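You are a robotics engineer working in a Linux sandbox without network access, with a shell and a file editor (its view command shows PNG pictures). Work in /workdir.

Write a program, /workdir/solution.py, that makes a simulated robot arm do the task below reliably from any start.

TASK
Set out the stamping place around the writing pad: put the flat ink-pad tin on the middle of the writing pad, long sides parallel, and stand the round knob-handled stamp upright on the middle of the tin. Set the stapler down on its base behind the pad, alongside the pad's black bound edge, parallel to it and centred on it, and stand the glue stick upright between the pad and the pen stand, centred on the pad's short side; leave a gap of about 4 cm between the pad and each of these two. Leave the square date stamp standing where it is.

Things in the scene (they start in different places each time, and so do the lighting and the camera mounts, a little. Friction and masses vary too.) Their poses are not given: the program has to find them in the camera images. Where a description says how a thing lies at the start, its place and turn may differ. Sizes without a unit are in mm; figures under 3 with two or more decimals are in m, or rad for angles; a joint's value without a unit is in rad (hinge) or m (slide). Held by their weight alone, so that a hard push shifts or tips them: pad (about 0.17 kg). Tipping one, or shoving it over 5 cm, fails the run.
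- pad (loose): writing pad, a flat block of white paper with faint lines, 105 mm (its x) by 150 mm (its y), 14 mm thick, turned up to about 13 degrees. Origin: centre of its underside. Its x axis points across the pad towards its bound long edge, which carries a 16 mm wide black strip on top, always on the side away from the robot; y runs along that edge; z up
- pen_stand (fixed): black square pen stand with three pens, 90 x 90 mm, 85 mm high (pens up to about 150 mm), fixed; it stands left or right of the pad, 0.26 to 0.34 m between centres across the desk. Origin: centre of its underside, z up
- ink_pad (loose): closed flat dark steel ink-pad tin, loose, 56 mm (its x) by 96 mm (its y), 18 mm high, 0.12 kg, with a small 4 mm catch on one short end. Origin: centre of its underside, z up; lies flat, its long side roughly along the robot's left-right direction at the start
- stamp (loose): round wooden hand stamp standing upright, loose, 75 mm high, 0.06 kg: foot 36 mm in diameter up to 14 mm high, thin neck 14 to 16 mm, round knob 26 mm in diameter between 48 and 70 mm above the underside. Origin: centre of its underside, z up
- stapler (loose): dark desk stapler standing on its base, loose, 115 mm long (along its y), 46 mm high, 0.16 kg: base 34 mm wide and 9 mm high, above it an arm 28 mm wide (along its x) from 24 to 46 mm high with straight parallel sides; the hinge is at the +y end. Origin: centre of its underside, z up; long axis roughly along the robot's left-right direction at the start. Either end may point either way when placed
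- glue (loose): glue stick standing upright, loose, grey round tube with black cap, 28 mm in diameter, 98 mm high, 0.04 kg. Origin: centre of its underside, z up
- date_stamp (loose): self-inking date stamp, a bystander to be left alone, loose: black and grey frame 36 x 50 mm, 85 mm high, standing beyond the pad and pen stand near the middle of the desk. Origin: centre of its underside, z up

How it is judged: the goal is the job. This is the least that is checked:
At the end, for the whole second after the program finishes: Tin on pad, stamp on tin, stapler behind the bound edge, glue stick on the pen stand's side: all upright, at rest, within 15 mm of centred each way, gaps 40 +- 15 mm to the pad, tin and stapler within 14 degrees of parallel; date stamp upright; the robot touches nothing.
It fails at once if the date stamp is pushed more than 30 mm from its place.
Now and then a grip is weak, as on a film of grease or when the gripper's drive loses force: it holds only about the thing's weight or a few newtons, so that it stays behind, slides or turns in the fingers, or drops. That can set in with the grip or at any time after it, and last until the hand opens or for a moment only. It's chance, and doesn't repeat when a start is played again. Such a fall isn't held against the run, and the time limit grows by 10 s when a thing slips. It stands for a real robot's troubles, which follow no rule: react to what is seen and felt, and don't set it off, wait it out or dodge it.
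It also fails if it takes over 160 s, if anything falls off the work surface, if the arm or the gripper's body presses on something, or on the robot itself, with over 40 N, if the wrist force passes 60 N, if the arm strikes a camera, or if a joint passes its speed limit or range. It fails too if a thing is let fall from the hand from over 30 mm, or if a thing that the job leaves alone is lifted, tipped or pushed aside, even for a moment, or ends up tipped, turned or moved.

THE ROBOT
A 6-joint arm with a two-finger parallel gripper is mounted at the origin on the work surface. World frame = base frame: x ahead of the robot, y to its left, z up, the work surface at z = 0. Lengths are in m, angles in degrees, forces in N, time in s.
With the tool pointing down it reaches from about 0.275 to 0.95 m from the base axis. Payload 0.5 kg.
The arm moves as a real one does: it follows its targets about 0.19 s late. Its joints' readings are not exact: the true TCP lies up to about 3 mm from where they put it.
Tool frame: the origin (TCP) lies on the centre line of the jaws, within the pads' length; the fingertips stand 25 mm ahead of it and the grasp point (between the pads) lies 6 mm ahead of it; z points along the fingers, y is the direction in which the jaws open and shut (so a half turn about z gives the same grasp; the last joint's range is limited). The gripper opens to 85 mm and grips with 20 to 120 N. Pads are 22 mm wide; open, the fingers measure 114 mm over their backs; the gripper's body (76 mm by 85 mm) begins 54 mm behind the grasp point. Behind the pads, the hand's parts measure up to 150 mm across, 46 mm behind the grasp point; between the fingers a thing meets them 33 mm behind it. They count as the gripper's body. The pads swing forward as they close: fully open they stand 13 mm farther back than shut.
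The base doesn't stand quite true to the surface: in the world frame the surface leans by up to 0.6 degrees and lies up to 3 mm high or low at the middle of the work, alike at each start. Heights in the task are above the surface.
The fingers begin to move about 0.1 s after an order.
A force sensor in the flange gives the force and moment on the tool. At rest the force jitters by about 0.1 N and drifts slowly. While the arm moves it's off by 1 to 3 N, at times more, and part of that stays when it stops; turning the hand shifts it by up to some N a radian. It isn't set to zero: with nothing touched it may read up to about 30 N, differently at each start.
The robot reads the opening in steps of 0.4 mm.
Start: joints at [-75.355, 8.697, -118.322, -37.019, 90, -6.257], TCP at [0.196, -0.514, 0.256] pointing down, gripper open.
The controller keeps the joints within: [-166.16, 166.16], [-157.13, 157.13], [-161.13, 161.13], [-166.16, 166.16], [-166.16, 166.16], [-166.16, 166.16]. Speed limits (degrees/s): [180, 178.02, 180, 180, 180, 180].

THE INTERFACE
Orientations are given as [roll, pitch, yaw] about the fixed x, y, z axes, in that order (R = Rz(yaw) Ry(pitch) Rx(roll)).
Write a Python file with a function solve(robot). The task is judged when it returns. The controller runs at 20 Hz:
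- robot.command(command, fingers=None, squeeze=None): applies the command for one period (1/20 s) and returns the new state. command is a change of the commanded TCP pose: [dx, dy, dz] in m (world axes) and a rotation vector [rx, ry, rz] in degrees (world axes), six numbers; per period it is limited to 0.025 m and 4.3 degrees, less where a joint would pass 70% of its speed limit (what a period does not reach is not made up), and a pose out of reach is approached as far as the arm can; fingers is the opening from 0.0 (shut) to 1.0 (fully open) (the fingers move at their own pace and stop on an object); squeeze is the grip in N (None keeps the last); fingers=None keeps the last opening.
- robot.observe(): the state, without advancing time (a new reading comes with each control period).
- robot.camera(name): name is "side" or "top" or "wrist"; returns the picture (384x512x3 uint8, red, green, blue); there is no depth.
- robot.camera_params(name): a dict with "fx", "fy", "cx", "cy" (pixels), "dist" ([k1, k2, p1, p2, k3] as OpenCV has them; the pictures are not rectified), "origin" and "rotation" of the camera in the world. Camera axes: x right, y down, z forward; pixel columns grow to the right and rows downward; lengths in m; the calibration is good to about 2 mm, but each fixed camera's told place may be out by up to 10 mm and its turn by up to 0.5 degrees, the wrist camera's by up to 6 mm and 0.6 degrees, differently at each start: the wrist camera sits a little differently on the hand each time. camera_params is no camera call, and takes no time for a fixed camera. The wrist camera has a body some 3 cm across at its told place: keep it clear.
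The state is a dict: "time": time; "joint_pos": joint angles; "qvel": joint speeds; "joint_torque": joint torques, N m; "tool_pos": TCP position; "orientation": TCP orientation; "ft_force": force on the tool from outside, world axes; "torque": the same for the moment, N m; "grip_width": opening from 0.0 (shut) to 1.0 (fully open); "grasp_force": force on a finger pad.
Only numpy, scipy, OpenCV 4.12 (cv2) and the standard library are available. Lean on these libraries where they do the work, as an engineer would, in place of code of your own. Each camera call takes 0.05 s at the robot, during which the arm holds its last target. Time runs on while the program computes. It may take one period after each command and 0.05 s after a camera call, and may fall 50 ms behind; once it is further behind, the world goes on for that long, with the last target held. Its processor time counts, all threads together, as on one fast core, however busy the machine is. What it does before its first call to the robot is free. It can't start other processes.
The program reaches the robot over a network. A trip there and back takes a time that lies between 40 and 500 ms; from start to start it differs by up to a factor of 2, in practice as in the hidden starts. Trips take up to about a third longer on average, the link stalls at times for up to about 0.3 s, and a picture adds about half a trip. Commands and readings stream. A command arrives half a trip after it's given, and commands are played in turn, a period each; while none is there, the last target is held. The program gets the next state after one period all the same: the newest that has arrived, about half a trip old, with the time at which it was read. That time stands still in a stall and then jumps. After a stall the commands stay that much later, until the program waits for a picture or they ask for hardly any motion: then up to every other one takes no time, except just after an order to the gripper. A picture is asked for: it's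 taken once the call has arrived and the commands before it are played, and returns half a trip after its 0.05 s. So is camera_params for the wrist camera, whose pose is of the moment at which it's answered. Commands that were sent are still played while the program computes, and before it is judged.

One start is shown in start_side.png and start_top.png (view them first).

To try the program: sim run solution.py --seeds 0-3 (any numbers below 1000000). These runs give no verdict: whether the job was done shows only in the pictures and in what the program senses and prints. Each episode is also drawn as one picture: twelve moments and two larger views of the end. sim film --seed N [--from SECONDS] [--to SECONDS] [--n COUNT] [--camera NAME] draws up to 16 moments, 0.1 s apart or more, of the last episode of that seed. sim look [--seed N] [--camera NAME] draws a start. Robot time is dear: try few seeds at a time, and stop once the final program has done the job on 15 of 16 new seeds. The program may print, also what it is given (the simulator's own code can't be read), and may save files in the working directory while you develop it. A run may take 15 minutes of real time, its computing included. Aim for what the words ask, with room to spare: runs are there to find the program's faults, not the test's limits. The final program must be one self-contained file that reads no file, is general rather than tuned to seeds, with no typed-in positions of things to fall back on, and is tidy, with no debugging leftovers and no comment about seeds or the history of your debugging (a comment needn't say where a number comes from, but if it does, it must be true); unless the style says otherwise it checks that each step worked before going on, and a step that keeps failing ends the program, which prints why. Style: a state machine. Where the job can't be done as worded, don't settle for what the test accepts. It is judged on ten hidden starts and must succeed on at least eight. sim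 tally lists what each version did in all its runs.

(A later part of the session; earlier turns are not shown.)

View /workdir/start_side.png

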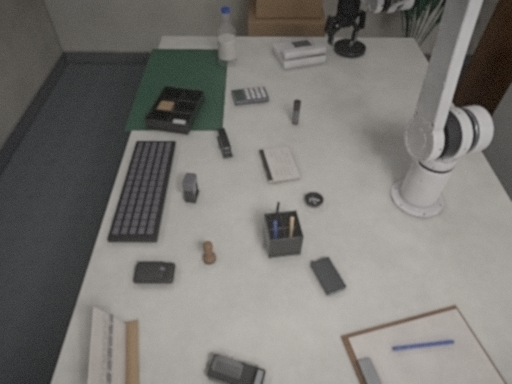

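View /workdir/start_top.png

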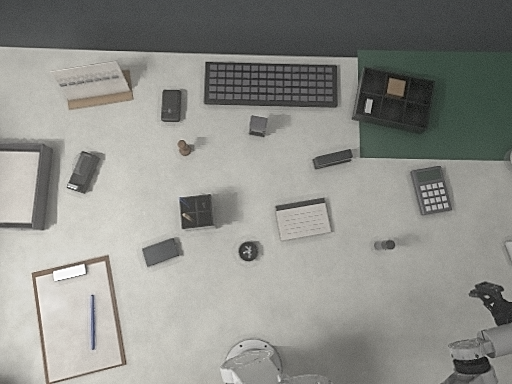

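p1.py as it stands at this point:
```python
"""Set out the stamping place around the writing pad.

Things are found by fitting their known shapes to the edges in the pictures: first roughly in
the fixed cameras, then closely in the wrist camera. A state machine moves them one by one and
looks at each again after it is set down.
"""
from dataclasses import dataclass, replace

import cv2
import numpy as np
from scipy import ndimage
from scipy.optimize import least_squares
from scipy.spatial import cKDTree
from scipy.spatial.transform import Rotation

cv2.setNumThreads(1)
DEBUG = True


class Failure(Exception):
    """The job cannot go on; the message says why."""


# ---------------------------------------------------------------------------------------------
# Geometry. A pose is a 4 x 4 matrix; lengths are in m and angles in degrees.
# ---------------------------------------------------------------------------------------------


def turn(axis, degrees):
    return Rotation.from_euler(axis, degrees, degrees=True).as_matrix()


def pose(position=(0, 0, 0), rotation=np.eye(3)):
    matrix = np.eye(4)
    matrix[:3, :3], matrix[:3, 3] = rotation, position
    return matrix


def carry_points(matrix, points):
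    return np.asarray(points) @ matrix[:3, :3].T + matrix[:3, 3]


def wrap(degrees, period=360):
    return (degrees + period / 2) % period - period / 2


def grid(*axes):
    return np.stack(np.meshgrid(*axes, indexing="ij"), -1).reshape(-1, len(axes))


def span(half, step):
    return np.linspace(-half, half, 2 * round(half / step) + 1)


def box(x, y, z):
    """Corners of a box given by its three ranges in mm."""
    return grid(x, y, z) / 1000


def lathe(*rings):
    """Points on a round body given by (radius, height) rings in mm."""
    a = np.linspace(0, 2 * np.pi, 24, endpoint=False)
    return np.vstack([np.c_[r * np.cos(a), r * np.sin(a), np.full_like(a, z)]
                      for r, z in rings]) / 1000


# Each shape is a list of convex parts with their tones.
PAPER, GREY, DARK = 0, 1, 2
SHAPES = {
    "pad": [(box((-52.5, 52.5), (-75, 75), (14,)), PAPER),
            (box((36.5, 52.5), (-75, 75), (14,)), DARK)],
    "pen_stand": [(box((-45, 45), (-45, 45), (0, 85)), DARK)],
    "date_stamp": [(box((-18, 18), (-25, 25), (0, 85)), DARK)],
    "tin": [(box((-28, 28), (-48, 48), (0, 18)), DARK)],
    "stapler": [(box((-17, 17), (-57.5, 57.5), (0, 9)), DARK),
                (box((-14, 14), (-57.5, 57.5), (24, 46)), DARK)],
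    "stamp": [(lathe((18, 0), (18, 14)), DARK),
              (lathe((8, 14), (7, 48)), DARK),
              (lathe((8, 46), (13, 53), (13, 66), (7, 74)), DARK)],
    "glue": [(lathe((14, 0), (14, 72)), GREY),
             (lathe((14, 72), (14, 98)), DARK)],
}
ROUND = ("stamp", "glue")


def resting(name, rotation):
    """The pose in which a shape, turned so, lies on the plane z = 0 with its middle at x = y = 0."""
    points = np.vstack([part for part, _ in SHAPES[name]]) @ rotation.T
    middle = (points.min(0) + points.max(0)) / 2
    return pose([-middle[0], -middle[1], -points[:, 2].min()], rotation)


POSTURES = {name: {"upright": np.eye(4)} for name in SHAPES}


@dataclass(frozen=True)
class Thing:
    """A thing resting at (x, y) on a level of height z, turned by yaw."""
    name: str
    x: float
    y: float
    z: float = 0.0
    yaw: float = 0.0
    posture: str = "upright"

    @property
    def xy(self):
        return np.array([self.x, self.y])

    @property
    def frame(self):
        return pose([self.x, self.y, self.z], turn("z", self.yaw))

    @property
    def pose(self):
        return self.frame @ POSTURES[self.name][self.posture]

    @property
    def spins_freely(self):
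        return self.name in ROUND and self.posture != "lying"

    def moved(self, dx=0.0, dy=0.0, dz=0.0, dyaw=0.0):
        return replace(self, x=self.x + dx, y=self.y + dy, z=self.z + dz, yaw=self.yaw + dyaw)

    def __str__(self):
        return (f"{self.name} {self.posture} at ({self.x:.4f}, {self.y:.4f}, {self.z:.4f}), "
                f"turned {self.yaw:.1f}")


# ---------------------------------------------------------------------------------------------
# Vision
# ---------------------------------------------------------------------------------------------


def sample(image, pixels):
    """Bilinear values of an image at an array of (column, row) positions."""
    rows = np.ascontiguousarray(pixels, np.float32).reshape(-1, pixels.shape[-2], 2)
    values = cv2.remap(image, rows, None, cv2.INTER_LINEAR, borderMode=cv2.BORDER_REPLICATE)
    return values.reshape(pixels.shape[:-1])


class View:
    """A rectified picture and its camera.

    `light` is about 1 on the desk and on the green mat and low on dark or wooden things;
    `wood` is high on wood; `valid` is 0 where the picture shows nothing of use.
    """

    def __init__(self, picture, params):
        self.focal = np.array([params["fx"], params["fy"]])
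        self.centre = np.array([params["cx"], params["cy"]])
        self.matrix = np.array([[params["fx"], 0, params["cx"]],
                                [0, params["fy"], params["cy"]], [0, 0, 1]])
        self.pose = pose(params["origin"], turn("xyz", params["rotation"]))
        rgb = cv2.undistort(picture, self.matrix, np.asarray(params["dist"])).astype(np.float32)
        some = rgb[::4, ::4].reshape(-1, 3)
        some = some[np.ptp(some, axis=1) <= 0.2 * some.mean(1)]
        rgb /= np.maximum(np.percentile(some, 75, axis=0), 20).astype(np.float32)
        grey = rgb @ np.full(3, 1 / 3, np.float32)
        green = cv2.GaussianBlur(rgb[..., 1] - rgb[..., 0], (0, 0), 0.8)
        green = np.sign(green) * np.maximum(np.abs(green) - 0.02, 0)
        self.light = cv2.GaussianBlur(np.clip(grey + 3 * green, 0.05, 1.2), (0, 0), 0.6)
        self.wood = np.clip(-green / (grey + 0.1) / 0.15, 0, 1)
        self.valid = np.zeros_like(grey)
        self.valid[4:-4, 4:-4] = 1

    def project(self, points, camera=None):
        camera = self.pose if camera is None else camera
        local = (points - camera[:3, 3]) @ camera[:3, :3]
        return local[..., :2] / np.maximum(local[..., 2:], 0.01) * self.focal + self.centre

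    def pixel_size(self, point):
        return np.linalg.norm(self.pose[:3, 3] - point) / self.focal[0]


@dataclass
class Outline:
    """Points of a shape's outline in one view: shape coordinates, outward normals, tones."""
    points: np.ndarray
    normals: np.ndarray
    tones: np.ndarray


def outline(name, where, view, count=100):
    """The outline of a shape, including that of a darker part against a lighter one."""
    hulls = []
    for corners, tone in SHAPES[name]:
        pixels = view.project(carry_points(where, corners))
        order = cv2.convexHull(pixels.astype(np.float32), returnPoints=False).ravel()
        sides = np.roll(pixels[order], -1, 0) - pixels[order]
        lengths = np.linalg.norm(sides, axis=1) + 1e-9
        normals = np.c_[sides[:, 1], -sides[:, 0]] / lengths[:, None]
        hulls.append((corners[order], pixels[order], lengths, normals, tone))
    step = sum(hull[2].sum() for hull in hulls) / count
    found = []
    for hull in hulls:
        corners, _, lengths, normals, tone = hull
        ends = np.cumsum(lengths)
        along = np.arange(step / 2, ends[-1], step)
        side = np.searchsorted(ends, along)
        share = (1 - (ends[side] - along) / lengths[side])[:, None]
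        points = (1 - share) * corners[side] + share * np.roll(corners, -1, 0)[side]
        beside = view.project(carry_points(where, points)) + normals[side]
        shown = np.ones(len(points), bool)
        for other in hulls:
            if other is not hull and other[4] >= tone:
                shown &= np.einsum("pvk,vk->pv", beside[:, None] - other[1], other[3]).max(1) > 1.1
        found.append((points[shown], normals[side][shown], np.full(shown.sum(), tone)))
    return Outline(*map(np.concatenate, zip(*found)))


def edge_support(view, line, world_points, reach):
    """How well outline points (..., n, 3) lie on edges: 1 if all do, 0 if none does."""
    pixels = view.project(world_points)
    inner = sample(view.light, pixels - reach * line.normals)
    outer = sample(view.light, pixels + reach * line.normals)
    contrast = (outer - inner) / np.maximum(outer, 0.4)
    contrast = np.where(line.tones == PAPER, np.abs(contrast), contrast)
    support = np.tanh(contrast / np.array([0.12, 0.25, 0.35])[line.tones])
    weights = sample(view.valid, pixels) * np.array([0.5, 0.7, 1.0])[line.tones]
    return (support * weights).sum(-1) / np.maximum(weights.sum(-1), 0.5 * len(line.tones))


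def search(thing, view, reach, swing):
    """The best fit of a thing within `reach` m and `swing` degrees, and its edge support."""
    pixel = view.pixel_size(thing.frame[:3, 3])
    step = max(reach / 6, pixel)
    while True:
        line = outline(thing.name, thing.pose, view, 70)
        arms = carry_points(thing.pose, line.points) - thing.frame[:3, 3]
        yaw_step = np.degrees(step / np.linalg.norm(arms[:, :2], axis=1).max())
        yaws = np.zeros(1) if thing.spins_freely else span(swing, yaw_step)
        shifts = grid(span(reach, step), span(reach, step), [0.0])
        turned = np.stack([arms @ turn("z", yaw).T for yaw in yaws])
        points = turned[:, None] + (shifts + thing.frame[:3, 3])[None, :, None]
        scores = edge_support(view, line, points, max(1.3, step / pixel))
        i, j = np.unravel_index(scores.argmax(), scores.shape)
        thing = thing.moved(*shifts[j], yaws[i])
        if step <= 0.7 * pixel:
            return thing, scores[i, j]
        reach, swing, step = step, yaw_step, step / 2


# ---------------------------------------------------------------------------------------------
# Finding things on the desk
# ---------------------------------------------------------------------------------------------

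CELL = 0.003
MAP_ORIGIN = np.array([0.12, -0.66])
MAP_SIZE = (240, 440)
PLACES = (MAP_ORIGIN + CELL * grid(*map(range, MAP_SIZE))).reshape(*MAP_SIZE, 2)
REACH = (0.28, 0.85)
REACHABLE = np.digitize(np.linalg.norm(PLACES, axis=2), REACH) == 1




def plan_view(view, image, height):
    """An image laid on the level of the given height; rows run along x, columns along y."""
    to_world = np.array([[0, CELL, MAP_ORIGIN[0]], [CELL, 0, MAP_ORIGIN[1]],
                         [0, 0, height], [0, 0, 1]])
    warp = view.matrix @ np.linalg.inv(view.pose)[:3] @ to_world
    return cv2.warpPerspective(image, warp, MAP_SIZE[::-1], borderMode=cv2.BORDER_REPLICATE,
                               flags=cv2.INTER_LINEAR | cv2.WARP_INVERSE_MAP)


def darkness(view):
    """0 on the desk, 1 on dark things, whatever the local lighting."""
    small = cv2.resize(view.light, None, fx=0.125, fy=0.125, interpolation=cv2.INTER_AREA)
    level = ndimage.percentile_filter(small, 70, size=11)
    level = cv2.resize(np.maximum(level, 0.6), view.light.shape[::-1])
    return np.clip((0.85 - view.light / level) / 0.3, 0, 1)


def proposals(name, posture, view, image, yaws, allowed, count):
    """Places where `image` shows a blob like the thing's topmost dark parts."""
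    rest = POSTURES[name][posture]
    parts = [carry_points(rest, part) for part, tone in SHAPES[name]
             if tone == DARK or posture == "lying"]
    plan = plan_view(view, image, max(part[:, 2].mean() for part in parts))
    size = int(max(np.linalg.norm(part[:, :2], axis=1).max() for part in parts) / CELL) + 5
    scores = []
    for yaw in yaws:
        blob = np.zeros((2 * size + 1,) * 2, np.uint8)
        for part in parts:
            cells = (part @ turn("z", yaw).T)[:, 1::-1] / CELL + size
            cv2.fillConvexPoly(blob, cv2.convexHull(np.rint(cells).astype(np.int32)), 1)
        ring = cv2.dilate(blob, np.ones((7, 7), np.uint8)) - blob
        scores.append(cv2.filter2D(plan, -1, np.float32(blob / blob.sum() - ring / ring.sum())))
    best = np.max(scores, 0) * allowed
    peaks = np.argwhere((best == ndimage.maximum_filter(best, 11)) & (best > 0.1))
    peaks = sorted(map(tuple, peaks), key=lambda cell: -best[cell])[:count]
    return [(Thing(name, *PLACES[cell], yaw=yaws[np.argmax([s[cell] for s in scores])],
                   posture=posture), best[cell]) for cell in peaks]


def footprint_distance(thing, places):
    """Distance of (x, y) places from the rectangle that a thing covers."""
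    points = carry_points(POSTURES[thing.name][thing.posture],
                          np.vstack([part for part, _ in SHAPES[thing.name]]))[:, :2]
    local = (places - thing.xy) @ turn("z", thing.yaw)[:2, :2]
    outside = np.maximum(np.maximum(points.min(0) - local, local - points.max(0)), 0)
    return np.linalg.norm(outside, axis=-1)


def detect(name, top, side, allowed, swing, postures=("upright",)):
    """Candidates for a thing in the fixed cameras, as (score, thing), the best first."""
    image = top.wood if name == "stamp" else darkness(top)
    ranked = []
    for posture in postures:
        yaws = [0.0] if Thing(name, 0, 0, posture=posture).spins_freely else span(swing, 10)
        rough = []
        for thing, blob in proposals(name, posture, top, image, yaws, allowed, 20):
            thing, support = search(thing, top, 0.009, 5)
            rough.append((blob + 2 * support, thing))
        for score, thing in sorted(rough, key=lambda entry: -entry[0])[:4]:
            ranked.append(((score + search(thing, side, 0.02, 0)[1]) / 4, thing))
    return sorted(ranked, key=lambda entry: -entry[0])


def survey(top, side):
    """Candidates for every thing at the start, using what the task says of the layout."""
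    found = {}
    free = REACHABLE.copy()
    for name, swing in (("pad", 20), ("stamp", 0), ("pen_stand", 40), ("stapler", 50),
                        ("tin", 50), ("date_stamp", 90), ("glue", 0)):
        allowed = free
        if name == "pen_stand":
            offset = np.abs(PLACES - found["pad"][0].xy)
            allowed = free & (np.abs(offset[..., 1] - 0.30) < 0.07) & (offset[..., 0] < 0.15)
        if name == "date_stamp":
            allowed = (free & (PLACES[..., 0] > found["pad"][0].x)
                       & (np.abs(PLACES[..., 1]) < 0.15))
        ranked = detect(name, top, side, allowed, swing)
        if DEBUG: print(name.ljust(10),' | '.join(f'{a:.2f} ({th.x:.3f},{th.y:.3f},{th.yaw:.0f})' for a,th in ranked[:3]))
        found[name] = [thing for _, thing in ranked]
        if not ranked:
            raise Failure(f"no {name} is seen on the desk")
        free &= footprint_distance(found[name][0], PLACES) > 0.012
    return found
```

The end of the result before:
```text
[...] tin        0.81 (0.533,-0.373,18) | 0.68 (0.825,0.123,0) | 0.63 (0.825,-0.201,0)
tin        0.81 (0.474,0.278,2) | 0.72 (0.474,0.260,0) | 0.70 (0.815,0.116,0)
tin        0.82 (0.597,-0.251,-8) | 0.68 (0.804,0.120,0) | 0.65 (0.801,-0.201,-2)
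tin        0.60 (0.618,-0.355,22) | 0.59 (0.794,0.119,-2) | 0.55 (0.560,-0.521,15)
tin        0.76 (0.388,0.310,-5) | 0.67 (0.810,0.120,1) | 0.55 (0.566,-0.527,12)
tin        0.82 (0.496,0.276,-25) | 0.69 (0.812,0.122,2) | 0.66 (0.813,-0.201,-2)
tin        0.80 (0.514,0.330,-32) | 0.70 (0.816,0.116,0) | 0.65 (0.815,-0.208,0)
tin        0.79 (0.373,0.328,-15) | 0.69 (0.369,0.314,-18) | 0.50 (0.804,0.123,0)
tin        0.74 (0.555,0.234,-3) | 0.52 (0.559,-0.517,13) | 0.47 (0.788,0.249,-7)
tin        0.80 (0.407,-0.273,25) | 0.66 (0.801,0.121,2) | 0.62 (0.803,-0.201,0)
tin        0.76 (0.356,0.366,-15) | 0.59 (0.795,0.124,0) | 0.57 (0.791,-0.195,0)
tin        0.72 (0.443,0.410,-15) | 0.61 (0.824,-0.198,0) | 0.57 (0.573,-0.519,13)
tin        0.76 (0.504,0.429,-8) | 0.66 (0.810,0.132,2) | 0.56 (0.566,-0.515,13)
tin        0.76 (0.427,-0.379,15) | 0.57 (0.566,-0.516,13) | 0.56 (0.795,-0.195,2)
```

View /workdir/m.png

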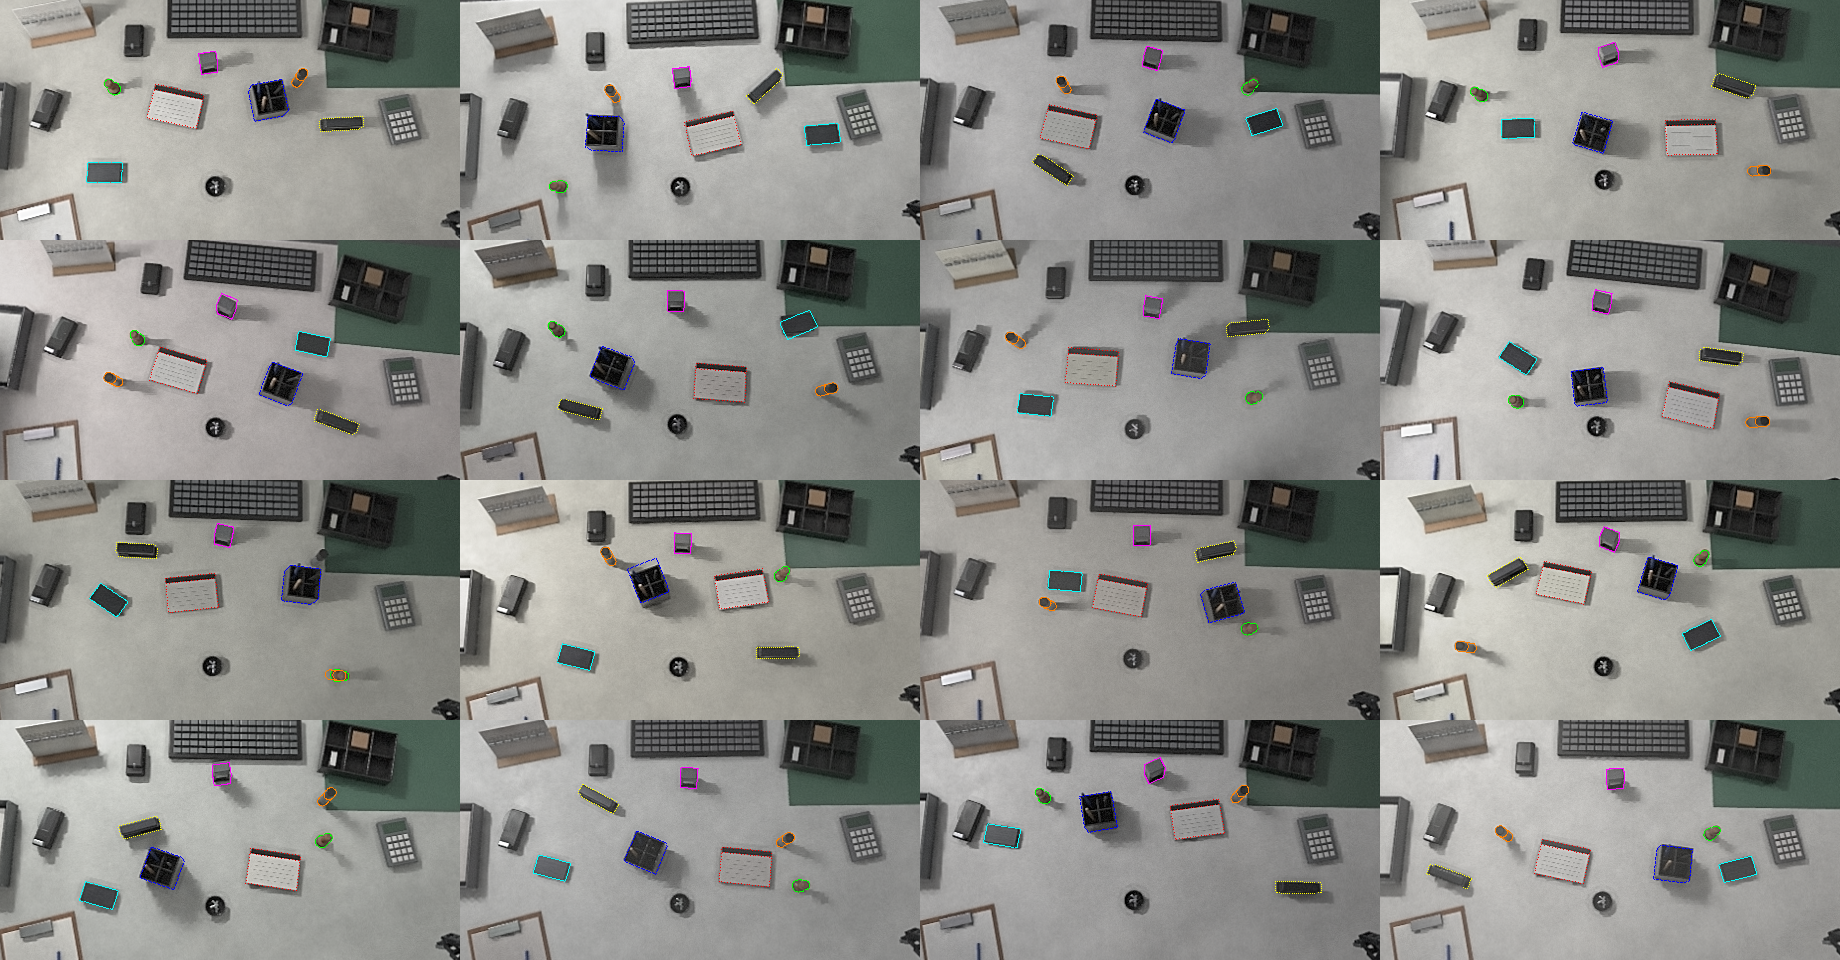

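```bash
cd /workdir; python3 - <<'E'
s=open('p1.py').read()
s=s.replace('''def detect(name, top, side, allowed, swing, postures=("upright",)):
    """Candidates for a thing in the fixed cameras, as (score, thing), the best first."""
    image = top.wood if name == "stamp" else darkness(top)
''','''def silhouette(view, parts, margin):
    """Mask of the pixels that convex parts (world points) cover, with a margin in pixels."""
    mask = np.zeros(view.light.shape, np.uint8)
    for part in parts:
        cv2.fillConvexPoly(mask, cv2.convexHull(np.rint(view.project(part)).astype(np.int32)), 1)
    return cv2.dilate(mask, np.ones((2 * margin + 1,) * 2, np.uint8)) > 0


def detect(name, top, side, image, allowed, swing, postures=("upright",)):
    """Candidates for a thing in the fixed cameras, as (score, thing), the best first."""
''')
s=s.replace('''    free = REACHABLE.copy()
''','''    dark = darkness(top)
''').replace('''        allowed = free
''','''        allowed = REACHABLE
''').replace("free & (np.abs(off","(np.abs(off").replace('''            allowed = (free & (PLACES[..., 0] > found["pad"][0].x)
                       & (np.abs(PLACES[..., 1]) < 0.15))''','''            allowed = (PLACES[..., 0] > found["pad"][0].x) & (np.abs(PLACES[..., 1]) < 0.15)''')
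s=s.replace("detect(name, top, side, allowed, swing)",'detect(name, top, side, top.wood if name == "stamp" else dark, allowed, swing)')
s=s.replace('''        free &= footprint_distance(found[name][0], PLACES) > 0.012
    return found''','''        dark[silhouette(top, found[name][0].parts, 1)] = 0
    clutter = ndimage.binary_opening(plan_view(top, dark, 0.02) > 0.8, iterations=1)
    return found, clutter''')
s=s.replace('''    @property
    def spins_freely''','''    @property
    def parts(self):
        return [carry_points(self.pose, part) for part, _ in SHAPES[self.name]]

    @property
    def spins_freely''')
s=s.replace("""        if DEBUG: print(name.ljust(10),' | '.join(f'{a:.2f} ({th.x:.3f},{th.y:.3f},{th.yaw:.0f})' for a,th in ranked[:3]))\n""","").replace("DEBUG = True\n","")
open('p1.py','w').write(s)
E
cat > p2.py <<'E'


# ---------------------------------------------------------------------------------------------
# Close measurement with the wrist camera
# ---------------------------------------------------------------------------------------------


def edge_matches(name, where, view, reach=4):
    """Outline points, their normals, and the pixels of the edges found near them."""
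    line = outline(name, where, view, 120)
    pixels = view.project(carry_points(where, line.points))
    offsets = span(reach, 0.25)
    profile = sample(view.light, pixels[:, None] + offsets[:, None] * line.normals[:, None])
    slope = ndimage.gaussian_filter1d(profile, 2, order=1) * 4
    slope = np.where(line.tones[:, None] == PAPER, np.abs(slope), slope)
    best = (slope * np.exp(-0.5 * (offsets / reach) ** 2)).argmax(1)
    keep = (slope[np.arange(len(best)), best] > 0.025) & (sample(view.valid, pixels) > 0.99)
    edges = pixels + offsets[best, None] * line.normals
    return line.points[keep], line.normals[keep], edges[keep]


def mount_error(values):
    return pose(values[:3], turn("xyz", values[3:]))


def adjust(thing, sightings, z_spread, calibrate=False):
    """Fit a thing's place to (view, rough fit) pairs; optionally the camera's mount as well.

    Returns the thing and the correction of the camera's pose.
    """
    spread = np.array([0.05, 0.05, z_spread, 30] + ([0.004] * 3 + [0.4] * 3) * calibrate)
    matches = [edge_matches(thing.name, rough.pose, view) for view, rough in sightings]

    def unpack(scaled):
        values = scaled * spread
        return thing.moved(*values[:4]), mount_error(values[4:]) if calibrate else np.eye(4)

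    def residuals(scaled):
        moved, mount = unpack(scaled)
        where = moved.pose
        errors = np.concatenate([
            ((view.project(carry_points(where, points), view.pose @ mount) - edges)
             * normals).sum(1) for (view, _), (points, normals, edges) in zip(sightings, matches)])
        return np.r_[0.5 * np.arcsinh(errors / 0.5) / (1 + np.abs(errors) / 4) ** 0.5, scaled]

    return unpack(least_squares(residuals, np.zeros(len(spread)), max_nfev=30).x)


# ---------------------------------------------------------------------------------------------
# The hand and the room it needs. A hand pose is (x, y, z, yaw, pitch) of the grasp point.
# ---------------------------------------------------------------------------------------------

FULL_OPENING = 0.085
GRASP_AHEAD = 0.006
CRUISE_HEIGHT = 0.195
CLUTTER_HEIGHT = 0.045
PEN_HEIGHT = 0.15


def hand_frame(hand):
    return pose(hand[:3], turn("xyz", [180, hand[4], hand[3]]))


def tip_length(opening):
    """How far the fingertips stand ahead of the grasp point; they swing back as they open."""
    return 0.019 - 0.013 * (opening / FULL_OPENING) ** 2.6


def finger_parts(opening):
    """Convex parts of the two fingers in the hand's frame."""
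    inner, tip = 500 * opening, 1000 * tip_length(opening)
    outer = 63 + 12 * opening / FULL_OPENING
    pad = box((-11, 11), (inner, inner + 14.5), (tip - 38, tip))
    link = np.vstack([box((-14, 14), (inner, inner + 17), (tip - 38,)),
                      box((-20, 20), (10, outer), (-46, -70))])
    return [part * [1, side, 1] for part in (pad, link) for side in (1, -1)]


def fill(corners, step=0.008):
    """Points throughout a part given by the eight corners of a distorted box."""
    low = corners[np.argsort(corners[:, 2], kind="stable")]
    size = np.ptp(corners, axis=0)
    levels = np.linspace(0, 1, int(size[2] / step) + 2)[:, None, None]
    layers = (1 - levels) * low[:4] + levels * low[4:]
    unit = grid(*(np.linspace(0, 1, int(side / step) + 2) for side in size[:2]), [0.0])
    return np.vstack([layer.min(0) + unit * np.ptp(layer, axis=0) for layer in layers])


BODY_POINTS = np.vstack([fill(box((-38, 38), (-43, 43), (-110, -54)), 0.015),
                         fill(box((55, 95), (-15, 25), (-145, -105)), 0.02)])


def height_of(thing):
    return PEN_HEIGHT if thing.name == "pen_stand" else max(p[:, 2].max() for p in thing.parts)


class Room:
    """The desk's obstacles as columns, each with a map of the distance from it."""

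    def __init__(self, things, clutter_distance):
        self.columns = [(clutter_distance, CLUTTER_HEIGHT)]
        self.columns += [(footprint_distance(thing, PLACES), height_of(thing)) for thing in things]

    @staticmethod
    def cells(points):
        cells = np.rint((points[..., :2] - MAP_ORIGIN) / CELL).astype(int)
        return tuple(np.moveaxis(np.clip(cells, 0, np.array(MAP_SIZE) - 1), -1, 0))

    def clearance(self, hand_points, hand):
        points = carry_points(hand_frame(hand), hand_points)
        cells = self.cells(points)
        return min(np.hypot(distance[cells], np.maximum(points[:, 2] - height, 0)).min()
                   for distance, height in self.columns)

    def needed_height(self, tiers):
        """Map of the grasp point's lowest height; tiers are (radius, depth below it)."""
        needed = np.full(MAP_SIZE, max(depth for _, depth in tiers))
        for distance, height in self.columns:
            for radius, depth in tiers:
                needed = np.where(distance < radius, np.maximum(needed, height + depth), needed)
        return needed

    def route(self, start, end, tiers):
        """A low, short way between two hand poses, over or around what is in between."""
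        needed = self.needed_height(tiers)
        bends = np.vstack([(start[:2] + end[:2]) / 2, PLACES[::10, ::10][REACHABLE[::10, ::10]]])
        share = np.linspace(0, 1, 80)[:, None]
        ways = ((1 - share) ** 2 * start[:2] + share ** 2 * end[:2]
                + 2 * share * (1 - share) * (2 * bends - (start[:2] + end[:2]) / 2)[:, None])
        steps = np.linalg.norm(np.gradient(ways, axis=1), axis=2)
        heights = needed[self.cells(ways)]
        extra = heights - needed.min()
        cost = (steps * (1 + 40 * extra)).sum(1) + 4 * extra.max(1)
        cost += 10 * (np.linalg.norm(ways, axis=2).min(1) < REACH[0] + 0.02)
        best = cost.argmin()
        along = np.cumsum(steps[best])
        ramp = (heights[best] - 0.7 * np.abs(along[:, None] - along)).max(1)
        done = (along - along[0])[:, None] / max(along[-1] - along[0], 1e-6)
        return np.c_[ways[best], ramp, start[3:] + done * (end[3:] - start[3:])]


# ---------------------------------------------------------------------------------------------
# Moving the arm
# ---------------------------------------------------------------------------------------------

PERIOD = 0.05
SQUEEZE = 45


class Arm:
    """Streams smooth motions and keeps track of the commanded hand pose."""

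    def __init__(self, robot):
        self.robot = robot
        self.state = robot.observe()
        self.fresh = True
        self.target = self.reading
        self.mount = np.eye(4)

    @property
    def reading(self):
        _, pitch, yaw = self.state["orientation"]
        ahead = turn("xyz", self.state["orientation"])[:, 2]
        return np.r_[self.state["tool_pos"] + GRASP_AHEAD * ahead, yaw, pitch]

    @property
    def opening(self):
        return self.state["grip_width"] * FULL_OPENING

    def step(self, hand=None, opening=None):
        """One control period towards a hand pose."""
        hand = self.target if hand is None else np.array(hand, float)
        old, new = (hand_frame(h) @ pose([0, 0, -GRASP_AHEAD]) for h in (self.target, hand))
        spin = Rotation.from_matrix(new[:3, :3] @ old[:3, :3].T).as_rotvec(degrees=True)
        before = self.state["time"]
        self.state = self.robot.command(
            np.r_[new[:3, 3] - old[:3, 3], spin], squeeze=SQUEEZE,
            fingers=None if opening is None else min(opening / FULL_OPENING, 1.0))
        self.fresh = self.state["time"] > before
        self.target = hand

    def follow(self, way, speed=0.32, watch=None, settle=True):
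        """Move through hand poses; returns False if `watch` called the move off."""
        way = np.vstack([self.target, way])
        legs = np.diff(way, axis=0)
        times = np.r_[0, np.cumsum(np.maximum.reduce([
            np.linalg.norm(legs[:, :3], axis=1) / speed, np.abs(legs[:, 3]) / 70,
            np.abs(legs[:, 4]) / 40]) + 1e-6)]
        ticks = np.arange(-4, times[-1] / PERIOD + 5) * PERIOD
        path = np.column_stack([np.interp(ticks, times, column) for column in way.T])
        for hand in ndimage.uniform_filter1d(path, 7, axis=0, mode="nearest")[1:]:
            self.step(hand)
            if watch and not watch():
                self.settle()
                return False
        if settle:
            self.settle()
        return True

    def settle(self):
        """Wait until the arm has come to rest at its target."""
        for _ in range(40):
            self.step()
            if (self.fresh and np.abs(self.state["qvel"]).max() < 1.0
                    and np.linalg.norm((self.reading - self.target)[:3]) < 0.002):
                return
        if np.linalg.norm((self.reading - self.target)[:3]) > 0.005:
            raise Failure("the arm does not reach its target")

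    def above(self, height):
        return np.r_[self.target[:2], height, self.target[3:]]

    def travel(self, hand):
        """Go to a hand pose at or above cruising height, rising first if need be."""
        way = [hand]
        if self.target[2] < CRUISE_HEIGHT - 0.002:
            way.insert(0, self.above(CRUISE_HEIGHT))
        self.follow(way)

    def fingers(self, opening):
        """Open or close the fingers and wait until they stand still."""
        widths = []
        for count in range(50):
            self.step(opening=opening)
            if self.fresh:
                widths.append(self.opening)
            arrived = abs(self.opening - opening) < 0.002
            if arrived or (len(widths) > 9 and np.ptp(widths[-4:]) < 0.0005):
                return

    def force(self):
        """The mean vertical force over a few periods at rest."""
        values = []
        while len(values) < 4:
            self.step()
            if self.fresh:
                values.append(self.state["ft_force"][2])
        return np.mean(values)

    def touch_down(self, lowest, speed=0.006, threshold=3.0):
        """Lower the hand until it feels something; returns that height, or None."""
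        free = self.force()
        spare = 8
        while spare:
            height = max(self.target[2] - speed * PERIOD * self.fresh, lowest)
            spare -= height == lowest
            self.step(self.above(height))
            if self.state["ft_force"][2] - free > threshold:
                touched = self.reading[2]
                self.step(self.above(touched))
                return touched
        return None

    def look(self):
        """A picture from the wrist camera, with the fingers masked out."""
        view = View(self.robot.camera("wrist"), self.robot.camera_params("wrist"))
        view.pose = view.pose @ self.mount
        frame = hand_frame(self.reading)
        fingers = [carry_points(frame, part) for part in finger_parts(self.opening)]
        view.valid[silhouette(view, fingers, 10)] = 0
        return view
E
cat > p3.py <<'E'


# ---------------------------------------------------------------------------------------------
# The job
# ---------------------------------------------------------------------------------------------

GAP = 0.04
# Height of the grasp point above the underside, width between the pads, opening on approach.
GRIPS = {"tin": (0.019, 0.056, 0.080), "stapler": (0.037, 0.028, 0.058),
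         "stamp": (0.059, 0.026, 0.056), "glue": (0.078, 0.028, 0.058)}


def wrist_can_turn(hand):
    return abs(hand[3] - np.degrees(np.arctan2(hand[1], hand[0]))) < 145


class Job:
    def __init__(self, robot):
        self.robot = robot
        self.arm = Arm(robot)
        self.done = set()

    def run(self):
        state = self.survey
        while state:
            print(f"{self.arm.state['time']:6.1f} s  {state.__name__}")
            state = state()

    def goal(self, name):
        pad = self.things["pad"]
        side = np.sign((np.linalg.inv(pad.frame) @ self.things["pen_stand"].frame)[1, 3])
        offset = {"tin": (0, 0, 0.014), "stamp": (0, 0, 0.032),
                  "stapler": (0.0525 + GAP + 0.017, 0, 0),
                  "glue": (0, side * (0.075 + GAP + 0.014), 0)}[name]
        place = carry_points(pad.frame, offset)
        if name == "stamp":
            place[:2] = self.things["tin"].xy
        return Thing(name, *place, pad.yaw)

    def room(self, without):
        return Room([t for t in self.things.values() if t.name != without], self.clutter)

    def hand_poses(self, thing, room):
        height, _, opening = GRIPS[thing.name]
        points = np.vstack([BODY_POINTS] + [fill(part) for part in finger_parts(opening)])
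        yaws = np.arange(-150, 151, 15) if thing.spins_freely else wrap(thing.yaw + np.array([90, -90]))
        hands = [np.r_[thing.xy, thing.z + height, yaw, 0] for yaw in yaws]
        return [(hand, room.clearance(points, hand)) for hand in hands if wrist_can_turn(hand)]

    def plan(self, name):
        room = self.room(name)
        options = []
        for pick, a in self.hand_poses(self.things[name], room):
          options.append((pick,a))
        places = self.hand_poses(self.goal(name), room)
        def cost(pair):
            (pick, a), (place, b) = pair
            tight = sum(max(0.03 - c, 0) ** 2 for c in (a, b)) * 1e5
            return tight + (abs(pick[3] - self.arm.target[3]) + 2 * abs(place[3] - pick[3])) / 70
        best = min(((p, q) for p in options for q in places), key=cost)
        return cost(best), best[0][0], best[1][0], best[0][1], best[1][1]

    def survey(self):
        self.top, self.side = (View(self.robot.camera(n), self.robot.camera_params(n)) for n in ("top", "side"))
        self.candidates, clutter = survey(self.top, self.side)
        self.things = {name: found[0] for name, found in self.candidates.items()}
        self.clutter = ndimage.distance_transform_edt(~clutter) * CELL
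        for t in self.things.values(): print(t)
        return self.measure_pad

    def measure_pad(self):
        arm, rough = self.arm, self.things["pad"]
        pad, sightings = rough, []
        for yaw, height in ((-75, 0.24), (0, CRUISE_HEIGHT), (75, CRUISE_HEIGHT)):
            arm.travel(np.r_[pad.xy, height, yaw, 0])
            view = arm.look()
            pad, support = search(pad, view, 0.03, 6)
            print(pad, support)
            sightings.append((view, pad))
        pad, mount = adjust(pad, sightings, 0.004, calibrate=True)
        print(pad, mount[:3,3], Rotation.from_matrix(mount[:3,:3]).as_rotvec(degrees=True))
        arm.step(opening=0)
        level = pad.z + 0.014 + tip_length(0)
        arm.follow([np.r_[pad.xy, level + 0.009, arm.target[3:]]])
        touched = arm.touch_down(level - 0.012)
        pad, arm.mount = adjust(pad.moved(dz=touched - level), sightings, 0.0002, calibrate=True)
        mount=arm.mount
        print(pad, mount[:3,3], Rotation.from_matrix(mount[:3,:3]).as_rotvec(degrees=True))
        shift = pad.xy - rough.xy
        self.things = {n: t.moved(*shift, pad.z) for n, t in self.things.items()}
        self.things["pad"] = pad
        arm.follow([arm.above(0.08)], settle=False)
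        arm.step(opening=FULL_OPENING)
        return self.choose

    def choose(self):
        left = [n for n in GRIPS if n not in self.done and (n != "stamp" or "tin" in self.done)]
        if not left:
            return None
        plans = {n: self.plan(n) for n in left}
        self.name = min(left, key=lambda n: plans[n][0])
        self.pick = plans[self.name][1]
        return self.locate

    def locate(self):
        arm, thing = self.arm, self.things[self.name]
        arm.step(opening=FULL_OPENING)
        sightings = []
        for back in (0.12, 0.0):
            aside = -back * turn("z", self.pick[3])[:2, 0]
            if np.linalg.norm(thing.xy+aside)<0.3: aside = back*thing.xy/np.linalg.norm(thing.xy)*0.6
            arm.travel(np.r_[thing.xy + aside, CRUISE_HEIGHT, self.pick[3:]])
            view = arm.look()
            thing, support = search(thing, view, 0.025, 20)
            print(thing, support)
            sightings.append((view, thing))
        self.things[self.name], _ = adjust(thing, sightings, 0.003)
        print(self.things[self.name])
        return self.grasp

    def grasp(self):
        arm = self.arm
        _, self.pick, self.place, a, b = self.plan(self.name)
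        print(self.pick, self.place, a, b)
        arm.step(opening=GRIPS[self.name][2])
        arm.follow([np.r_[self.pick[:2], CRUISE_HEIGHT, self.pick[3:]], self.pick + [0, 0, 0.03, 0, 0]], settle=False)
        arm.follow([self.pick], speed=0.08)
        arm.fingers(0)
        print('width', arm.opening, arm.state['grasp_force'])
        arm.look()
        return self.carry

    def carry(self):
        arm = self.arm
        height, width, _ = GRIPS[self.name]
        radius = 0.035 if self.name in ROUND else 0.07
        way = self.room(self.name).route(self.pick, self.place, [(radius + 0.01, height + 0.025), (0.045,0.035), (0.09, -0.03), (0.11, -0.09)])
        arm.follow(way[:1], speed=0.12)
        arm.look()
        arm.follow(way, speed=0.2)
        arm.look()
        print('width', arm.opening, arm.state['grasp_force'])
        return self.set_down

    def set_down(self):
        arm = self.arm
        arm.follow([self.place + [0, 0, 0.005, 0, 0]], speed=0.08)
        touched = arm.touch_down(self.place[2] - 0.006)
        print('touch', touched and touched - self.place[2])
        arm.fingers(GRIPS[self.name][2])
        arm.follow([arm.above(CRUISE_HEIGHT)])
        goal = self.goal(self.name)
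        view = arm.look()
        thing, support = search(goal, view, 0.02, 10)
        thing, _ = adjust(thing, [(view, thing)], 0.0005)
        print(thing, support, (thing.xy - goal.xy) * 1000)
        self.things[self.name] = thing
        self.done.add(self.name)
        return self.choose


def solve(robot):
    try:
        Job(robot).run()
    except Failure as failure:
        print(f"stopped: {failure}")
E
cat > rec.py <<'E'


# dev-only recorder
import pickle as _pk, traceback as _tb
_solve = solve
class _Rec:
    def __init__(s, r): s.r=r; s.log=[]; s.pics=[]; s.st=r.observe()
    def observe(s): return s.r.observe()
    def command(s,c,fingers=None,squeeze=None):
        s.st=s.r.command(c,fingers=fingers,squeeze=squeeze); s.log.append((np.array(c),fingers,s.st)); return s.st
    def camera(s,n):
        im=s.r.camera(n); s.pics.append([n,im,None,s.st]); return im
    def camera_params(s,n):
        p=s.r.camera_params(n)
        if s.pics and s.pics[-1][0]==n: s.pics[-1][2]=p
        return p
def solve(robot):
    np.set_printoptions(precision=4,suppress=True)
    r=_Rec(robot); marks=[]
    global search
    _s=search
    def search(thing,view,*a,**k):
        out=_s(thing,view,*a,**k)
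        if view.pose[2,3]<0.6: marks.append((len(r.pics)-1,view.pose.copy(),[p for p in out[0].parts],out[0].name,out[0].pose,out[1]))
        return out
    try: _solve(r)
    except Exception: print(_tb.format_exc())
    finally:
        k=int(r.pics[0][2]['origin'][0]*1e7); print('REC',k)
        _pk.dump((r.log,r.pics,marks),open(f'd/rec_{k}.pk','wb'))
E
cat > go.sh <<'E'
#!/bin/bash
# usage: go.sh seeds [extra dev file]
cat p1.py p2.py p3.py > solution.py; cat solution.py $2 rec.py > dev.py
sim run dev.py --seeds $1 > log.txt; cat log.txt >> all.log
awk '/^seed.*:/{if($2~/:/){s=$2; sub(":","",s)}} /REC/{print "mv d/rec_"$2".pk d/r"s".pk"}' log.txt | sh
cat log.txt
E
chmod +x go.sh; ./go.sh 0
```

```text
seed 0: ran (14.91 s, 0.73 s of it while the program computed)
  peaks (forces smoothed over 0.04 s; joint_speed as a share of its limit): {'wrist_N': 8.35, 'joint_speed': 0.37}
  printed:
       0.0 s  survey
    pad upright at (0.5700, 0.1380, 0.0000), turned -13.3
    stamp upright at (0.6272, 0.3256, 0.0000), turned 0.0
    pen_stand upright at (0.5759, -0.1335, 0.0000), turned 10.0
    stapler upright at (0.5100, -0.3496, 0.0000), turned 2.5
    tin upright at (0.3750, 0.3435, 0.0000), turned 0.0
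    date_stamp upright at (0.6931, 0.0390, 0.0000), turned 7.9
    glue upright at (0.6420, -0.2280, 0.0000), turned 0.0
       0.0 s  measure_pad
    pad upright at (0.5588, 0.1436, 0.0000), turned -11.8 0.8039173345450252
    pad upright at (0.5550, 0.1393, 0.0000), turned -11.4 0.7149714013595424
    pad upright at (0.5588, 0.1355, 0.0000), turned -11.4 0.890024745104996
    pad upright at (0.5595, 0.1397, 0.0006), turned -11.5 [-0.0016 -0.0042 -0.0006] [-0.0316  0.2007  0.1029]
    pad upright at (0.5595, 0.1397, -0.0026), turned -11.5 [-0.0016 -0.0051  0.0025] [-0.0118  0.2019  0.1053]
      13.5 s  choose
    Traceback (most recent call last):
      File "/workdir/dev.py", line 803, in solve
        try: _solve(r)
             ~~~~~~^^^
      File "/workdir/dev.py", line 775, in solve
        Job(robot).run()
        ~~~~~~~~~~~~~~^^
      File "/workdir/dev.py", line 638, in run
        state = state()
      File "/workdir/dev.py", line 711, in choose
        plans = {n: self.plan(n) for n in left}
                    ~~~~~~~~~^^^
      File "/workdir/dev.py", line 664, in plan
        for pick, a in self.hand_poses(self.things[name], room):
                       ~~~~~~~~~~~~~~~^^^^^^^^^^^^^^^^^^^^^^^^^
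      File "/workdir/dev.py", line 656, in hand_poses
        points = np.vstack([BODY_POINTS] + [fill(part) for part in finger_parts(opening)])
                                            ~~~~^^^^^^
      File "/workdir/dev.py", line 434, in fill
        layers = (1 - levels) * low[:4] + levels * low[4:]
                 ~~~~~~~~~~~~~~~~~~~~~~~^~~~~~~~~~~~~~~~~~
    ValueError: operands could not be broadcast together with shapes (6,4,3) (6,8,3) 
    
    REC 3172543
seed 0 drawn, picture: /workdir/pics/film_34_0.png
1 run
```

```bash
cd /workdir; python3 - <<'E'
s=open('p2.py').read()
s=s.replace('''                      box((-20, 20), (10, outer), (-46, -70))])
    return [part * [1, side, 1] for part in (pad, link) for side in (1, -1)]''','''                      box((-20, 20), (10, outer), (-46,))])
    knuckle = box((-20, 20), (10, outer), (-70, -46))
    return [part * [1, side, 1] for part in (pad, link, knuckle) for side in (1, -1)]''')
open('p2.py','w').write(s)
import pickle,numpy as np
np.set_printoptions(precision=4,suppress=True)
log,pics,m=pickle.load(open('d/r0.pk','rb'))
z=0
for c,f,s in log[-75:]:
    z+=c[2];print(round(s['time'],2),round(z*1000,2),s['tool_pos'][2].round(4),s['ft_force'])
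E
./go.sh 0
```

```text
9.82 0.0 0.0598 [-2.2758 -4.6657 -9.1795]
9.87 0.0 0.0554 [-3.1125 -4.8518 -8.9714]
9.92 0.0 0.0528 [-2.9405 -4.5191 -8.6111]
9.97 0.0 0.0515 [-3.5278 -4.9174 -8.6867]
10.02 0.0 0.051 [-3.3208 -4.8481 -8.1868]
10.07 0.0 0.0507 [-2.9313 -4.9126 -7.9727]
10.12 0.0 0.0505 [-2.4404 -4.929  -7.9746]
10.17 0.0 0.0503 [-3.0494 -4.4649 -7.8793]
10.22 0.0 0.0499 [-3.0404 -4.8136 -7.9979]
10.27 0.0 0.0496 [-2.9386 -4.744  -8.2321]
10.32 0.0 0.0493 [-2.8    -5.1934 -8.0353]
10.37 0.0 0.0492 [-3.0071 -5.0138 -7.906 ]
10.42 -0.3 0.0492 [-2.8833 -4.7828 -7.6729]
10.47 -0.6 0.0492 [-2.3723 -4.4436 -7.8791]
10.52 -0.9 0.0493 [-2.7728 -4.6253 -8.0808]
10.57 -1.2 0.0493 [-2.9457 -4.9621 -8.1032]
10.62 -1.5 0.0492 [-2.7584 -4.7752 -7.8366]
10.67 -1.8 0.049 [-2.4744 -4.7998 -7.7289]
10.72 -2.1 0.0488 [-2.6877 -4.8327 -7.5718]
10.77 -2.4 0.0485 [-3.0558 -4.7124 -7.6685]
10.82 -2.7 0.0482 [-2.9842 -4.9197 -7.97  ]
10.87 -3.0 0.0479 [-2.9053 -4.7859 -7.8819]
10.92 -3.3 0.0476 [-2.577  -4.7534 -7.9346]
10.97 -3.6 0.0473 [-2.8209 -4.5225 -7.9738]
11.02 -3.9 0.047 [-2.6101 -4.8011 -8.1204]
11.07 -4.2 0.0467 [-2.6384 -4.5575 -8.2262]
11.12 -4.5 0.0464 [-3.1623 -5.0092 -8.2435]
11.17 -4.8 0.0461 [-3.3031 -4.6786 -8.2137]
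11.22 -5.1 0.0458 [-3.2791 -4.4699 -8.8372]
11.27 -5.4 0.0455 [-3.0715 -4.7497 -8.1176]
11.32 -5.7 0.0452 [-3.2976 -5.0598 -8.3465]
11.37 -6.0 0.0449 [-3.3082 -4.8477 -8.167 ]
11.42 -6.3 0.0446 [-3.0743 -5.2453 -8.4262]
11.47 -6.6 0.0443 [-3.1468 -4.7965 -8.5836]
11.52 -6.9 0.044 [-2.9694 -4.7575 -8.3101]
11.57 -7.2 0.0437 [-2.9523 -4.5529 -8.1488]
11.62 -7.5 0.0434 [-3.1301 -4.7717 -8.2056]
11.67 -7.8 0.0431 [-3.0432 -5.0224 -7.9076]
11.72 -8.1 0.0428 [-2.8851 -4.8403 -8.0814]
11.77 -8.4 0.0425 [-2.801  -5.0102 -8.1189]
11.82 -8.7 0.0422 [-2.6581 -4.9621 -8.3039]
11.87 -9.0 0.0419 [-3.0523 -4.977  -8.0374]
11.92 -9.3 0.0416 [-2.2421 -4.8576 -7.9969]
11.97 -9.6 0.0413 [-2.5169 -4.5982 -8.2985]
12.02 -9.9 0.041 [-2.4466 -4.9051 -8.5061]
12.07 -10.2 0.0407 [-2.2884 -5.0679 -8.2456]
12.12 -10.5 0.0404 [-2.3325 -4.7615 -8.1751]
12.17 -10.8 0.0401 [-2.6583 -4.8324 -8.3343]
12.22 -11.1 0.0398 [-2.7942 -4.6456 -8.1199]
12.27 -11.4 0.0395 [-2.9349 -4.9046 -8.1861]
12.32 -11.7 0.0392 [-2.6307 -4.5251 -8.3296]
12.37 -12.0 0.0389 [-2.5755 -4.4812 -8.1222]
12.42 -12.3 0.0386 [-3.1981 -4.4139 -8.2761]
12.47 -12.6 0.0383 [-2.934  -4.2198 -7.9176]
12.52 -12.9 0.038 [-2.4921 -4.4141 -8.3323]
12.57 -13.2 0.0377 [-2.6033 -4.1902 -8.1838]
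12.62 -13.5 0.0374 [-2.5531 -4.5364 -7.8095]
12.67 -13.8 0.0371 [-2.9827 -4.8265 -8.0948]
12.72 -14.1 0.0368 [-2.7648 -4.5614 -8.338 ]
12.77 -14.4 0.0365 [-2.6544 -4.662  -7.9022]
12.82 -14.7 0.0364 [-4.9354 -5.0265 -3.3849]
12.87 -12.25 0.0364 [-4.9857 -5.0827 -2.5859]
12.92 -12.25 0.0364 [-5.6077 -5.3125 -1.0413]
12.97 -9.97 0.0363 [-5.7501 -5.4992  0.626 ]
13.02 -5.4 0.0364 [-5.1953 -5.1361 -0.563 ]
13.07 1.46 0.0364 [-5.2368 -5.157  -0.6002]
13.12 8.55 0.0364 [-5.3602 -5.3094 -0.6713]
13.17 15.64 0.0365 [-1.1843 -4.3477 -6.8524]
13.22 22.72 0.0374 [-2.7669 -5.0621 -8.7317]
13.27 29.81 0.0409 [-3.5548 -4.2549 -9.5991]
13.32 34.61 0.0471 [-2.5742 -5.3948 -8.9796]
13.37 37.13 0.0546 [-2.4848 -4.3132 -9.2404]
13.42 37.35 0.0627 [-2.2255 -3.853  -8.0311]
13.47 37.35 0.0703 [-3.5082 -4.3276 -7.4202]
13.52 37.35 0.077 [-3.3527 -3.5086 -7.7381]
seed 0: stopped at 36.02 s: the force at the wrist passed 60 N (36.02 s, 0.88 s of it while the program computed)
  peaks (forces smoothed over 0.04 s; joint_speed as a share of its limit): {'wrist_N': 64.31, 'joint_speed': 0.37}
  printed:
       0.0 s  survey
    pad upright at (0.5700, 0.1380, 0.0000), turned -13.3
    stamp upright at (0.6272, 0.3256, 0.0000), turned 0.0
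    pen_stand upright at (0.5759, -0.1335, 0.0000), turned 10.0
    stapler upright at (0.5100, -0.3496, 0.0000), turned 2.5
    tin upright at (0.3750, 0.3435, 0.0000), turned 0.0
    date_stamp upright at (0.6931, 0.0390, 0.0000), turned 7.9
    glue upright at (0.6420, -0.2280, 0.0000), turned 0.0
       0.0 s  measure_pad
    pad upright at (0.5588, 0.1436, 0.0000), turned -11.8 0.8019348411271866
    pad upright at (0.5550, 0.1393, 0.0000), turned -11.4 0.708132986526573
    pad upright at (0.5588, 0.1355, 0.0000), turned -11.4 0.8832248040556443
    pad upright at (0.5595, 0.1397, 0.0007), turned -11.5 [-0.0015 -0.0044 -0.0006] [-0.0492  0.1831  0.0974]
    pad upright at (0.5595, 0.1397, -0.0026), turned -11.5 [-0.0015 -0.0052  0.0024] [-0.0293  0.1841  0.0999]
      13.6 s  choose
      13.6 s  locate
    glue upright at (0.6362, -0.2242, -0.0026), turned 0.0 0.575703035691557
    glue upright at (0.6372, -0.2237, -0.0026), turned 0.0 0.47685444867475196
    glue upright at (0.6370, -0.2240, -0.0032), turned -12.3
      17.9 s  grasp
    [  0.637   -0.224    0.0748 105.       0.    ] [ 0.5339  0.0133  0.0754 90.      0.    ] 0.020087368111001255 0.032761271770326617
    width 0.026929274004683836 44.38230577390641
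      20.6 s  carry
    width 0.026929274004683836 44.252128828084096
      24.9 s  set_down
    touch 0.0022978460884303387
    glue upright at (0.5371, 0.0120, -0.0026), turned -24.5 0.5139416915556804 [ 3.2185 -1.3097]
      30.0 s  choose
      30.0 s  locate
    tin upright at (0.3619, 0.3270, -0.0026), turned 0.5 0.741625915813165
    tin upright at (0.3635, 0.3411, -0.0026), turned 0.5 0.7835711742945902
    tin upright at (0.3632, 0.3402, -0.0060), turned 0.4
      33.4 s  grasp
    [ 0.3632  0.3402  0.013  90.3835  0.    ] [ 0.5595  0.1397  0.0304 78.5296  0.    ] 0.028436135962682317 0.011104221382370098
    REC 3172543
seed 0 drawn, picture: /workdir/pics/film_35_0.png
1 run
```

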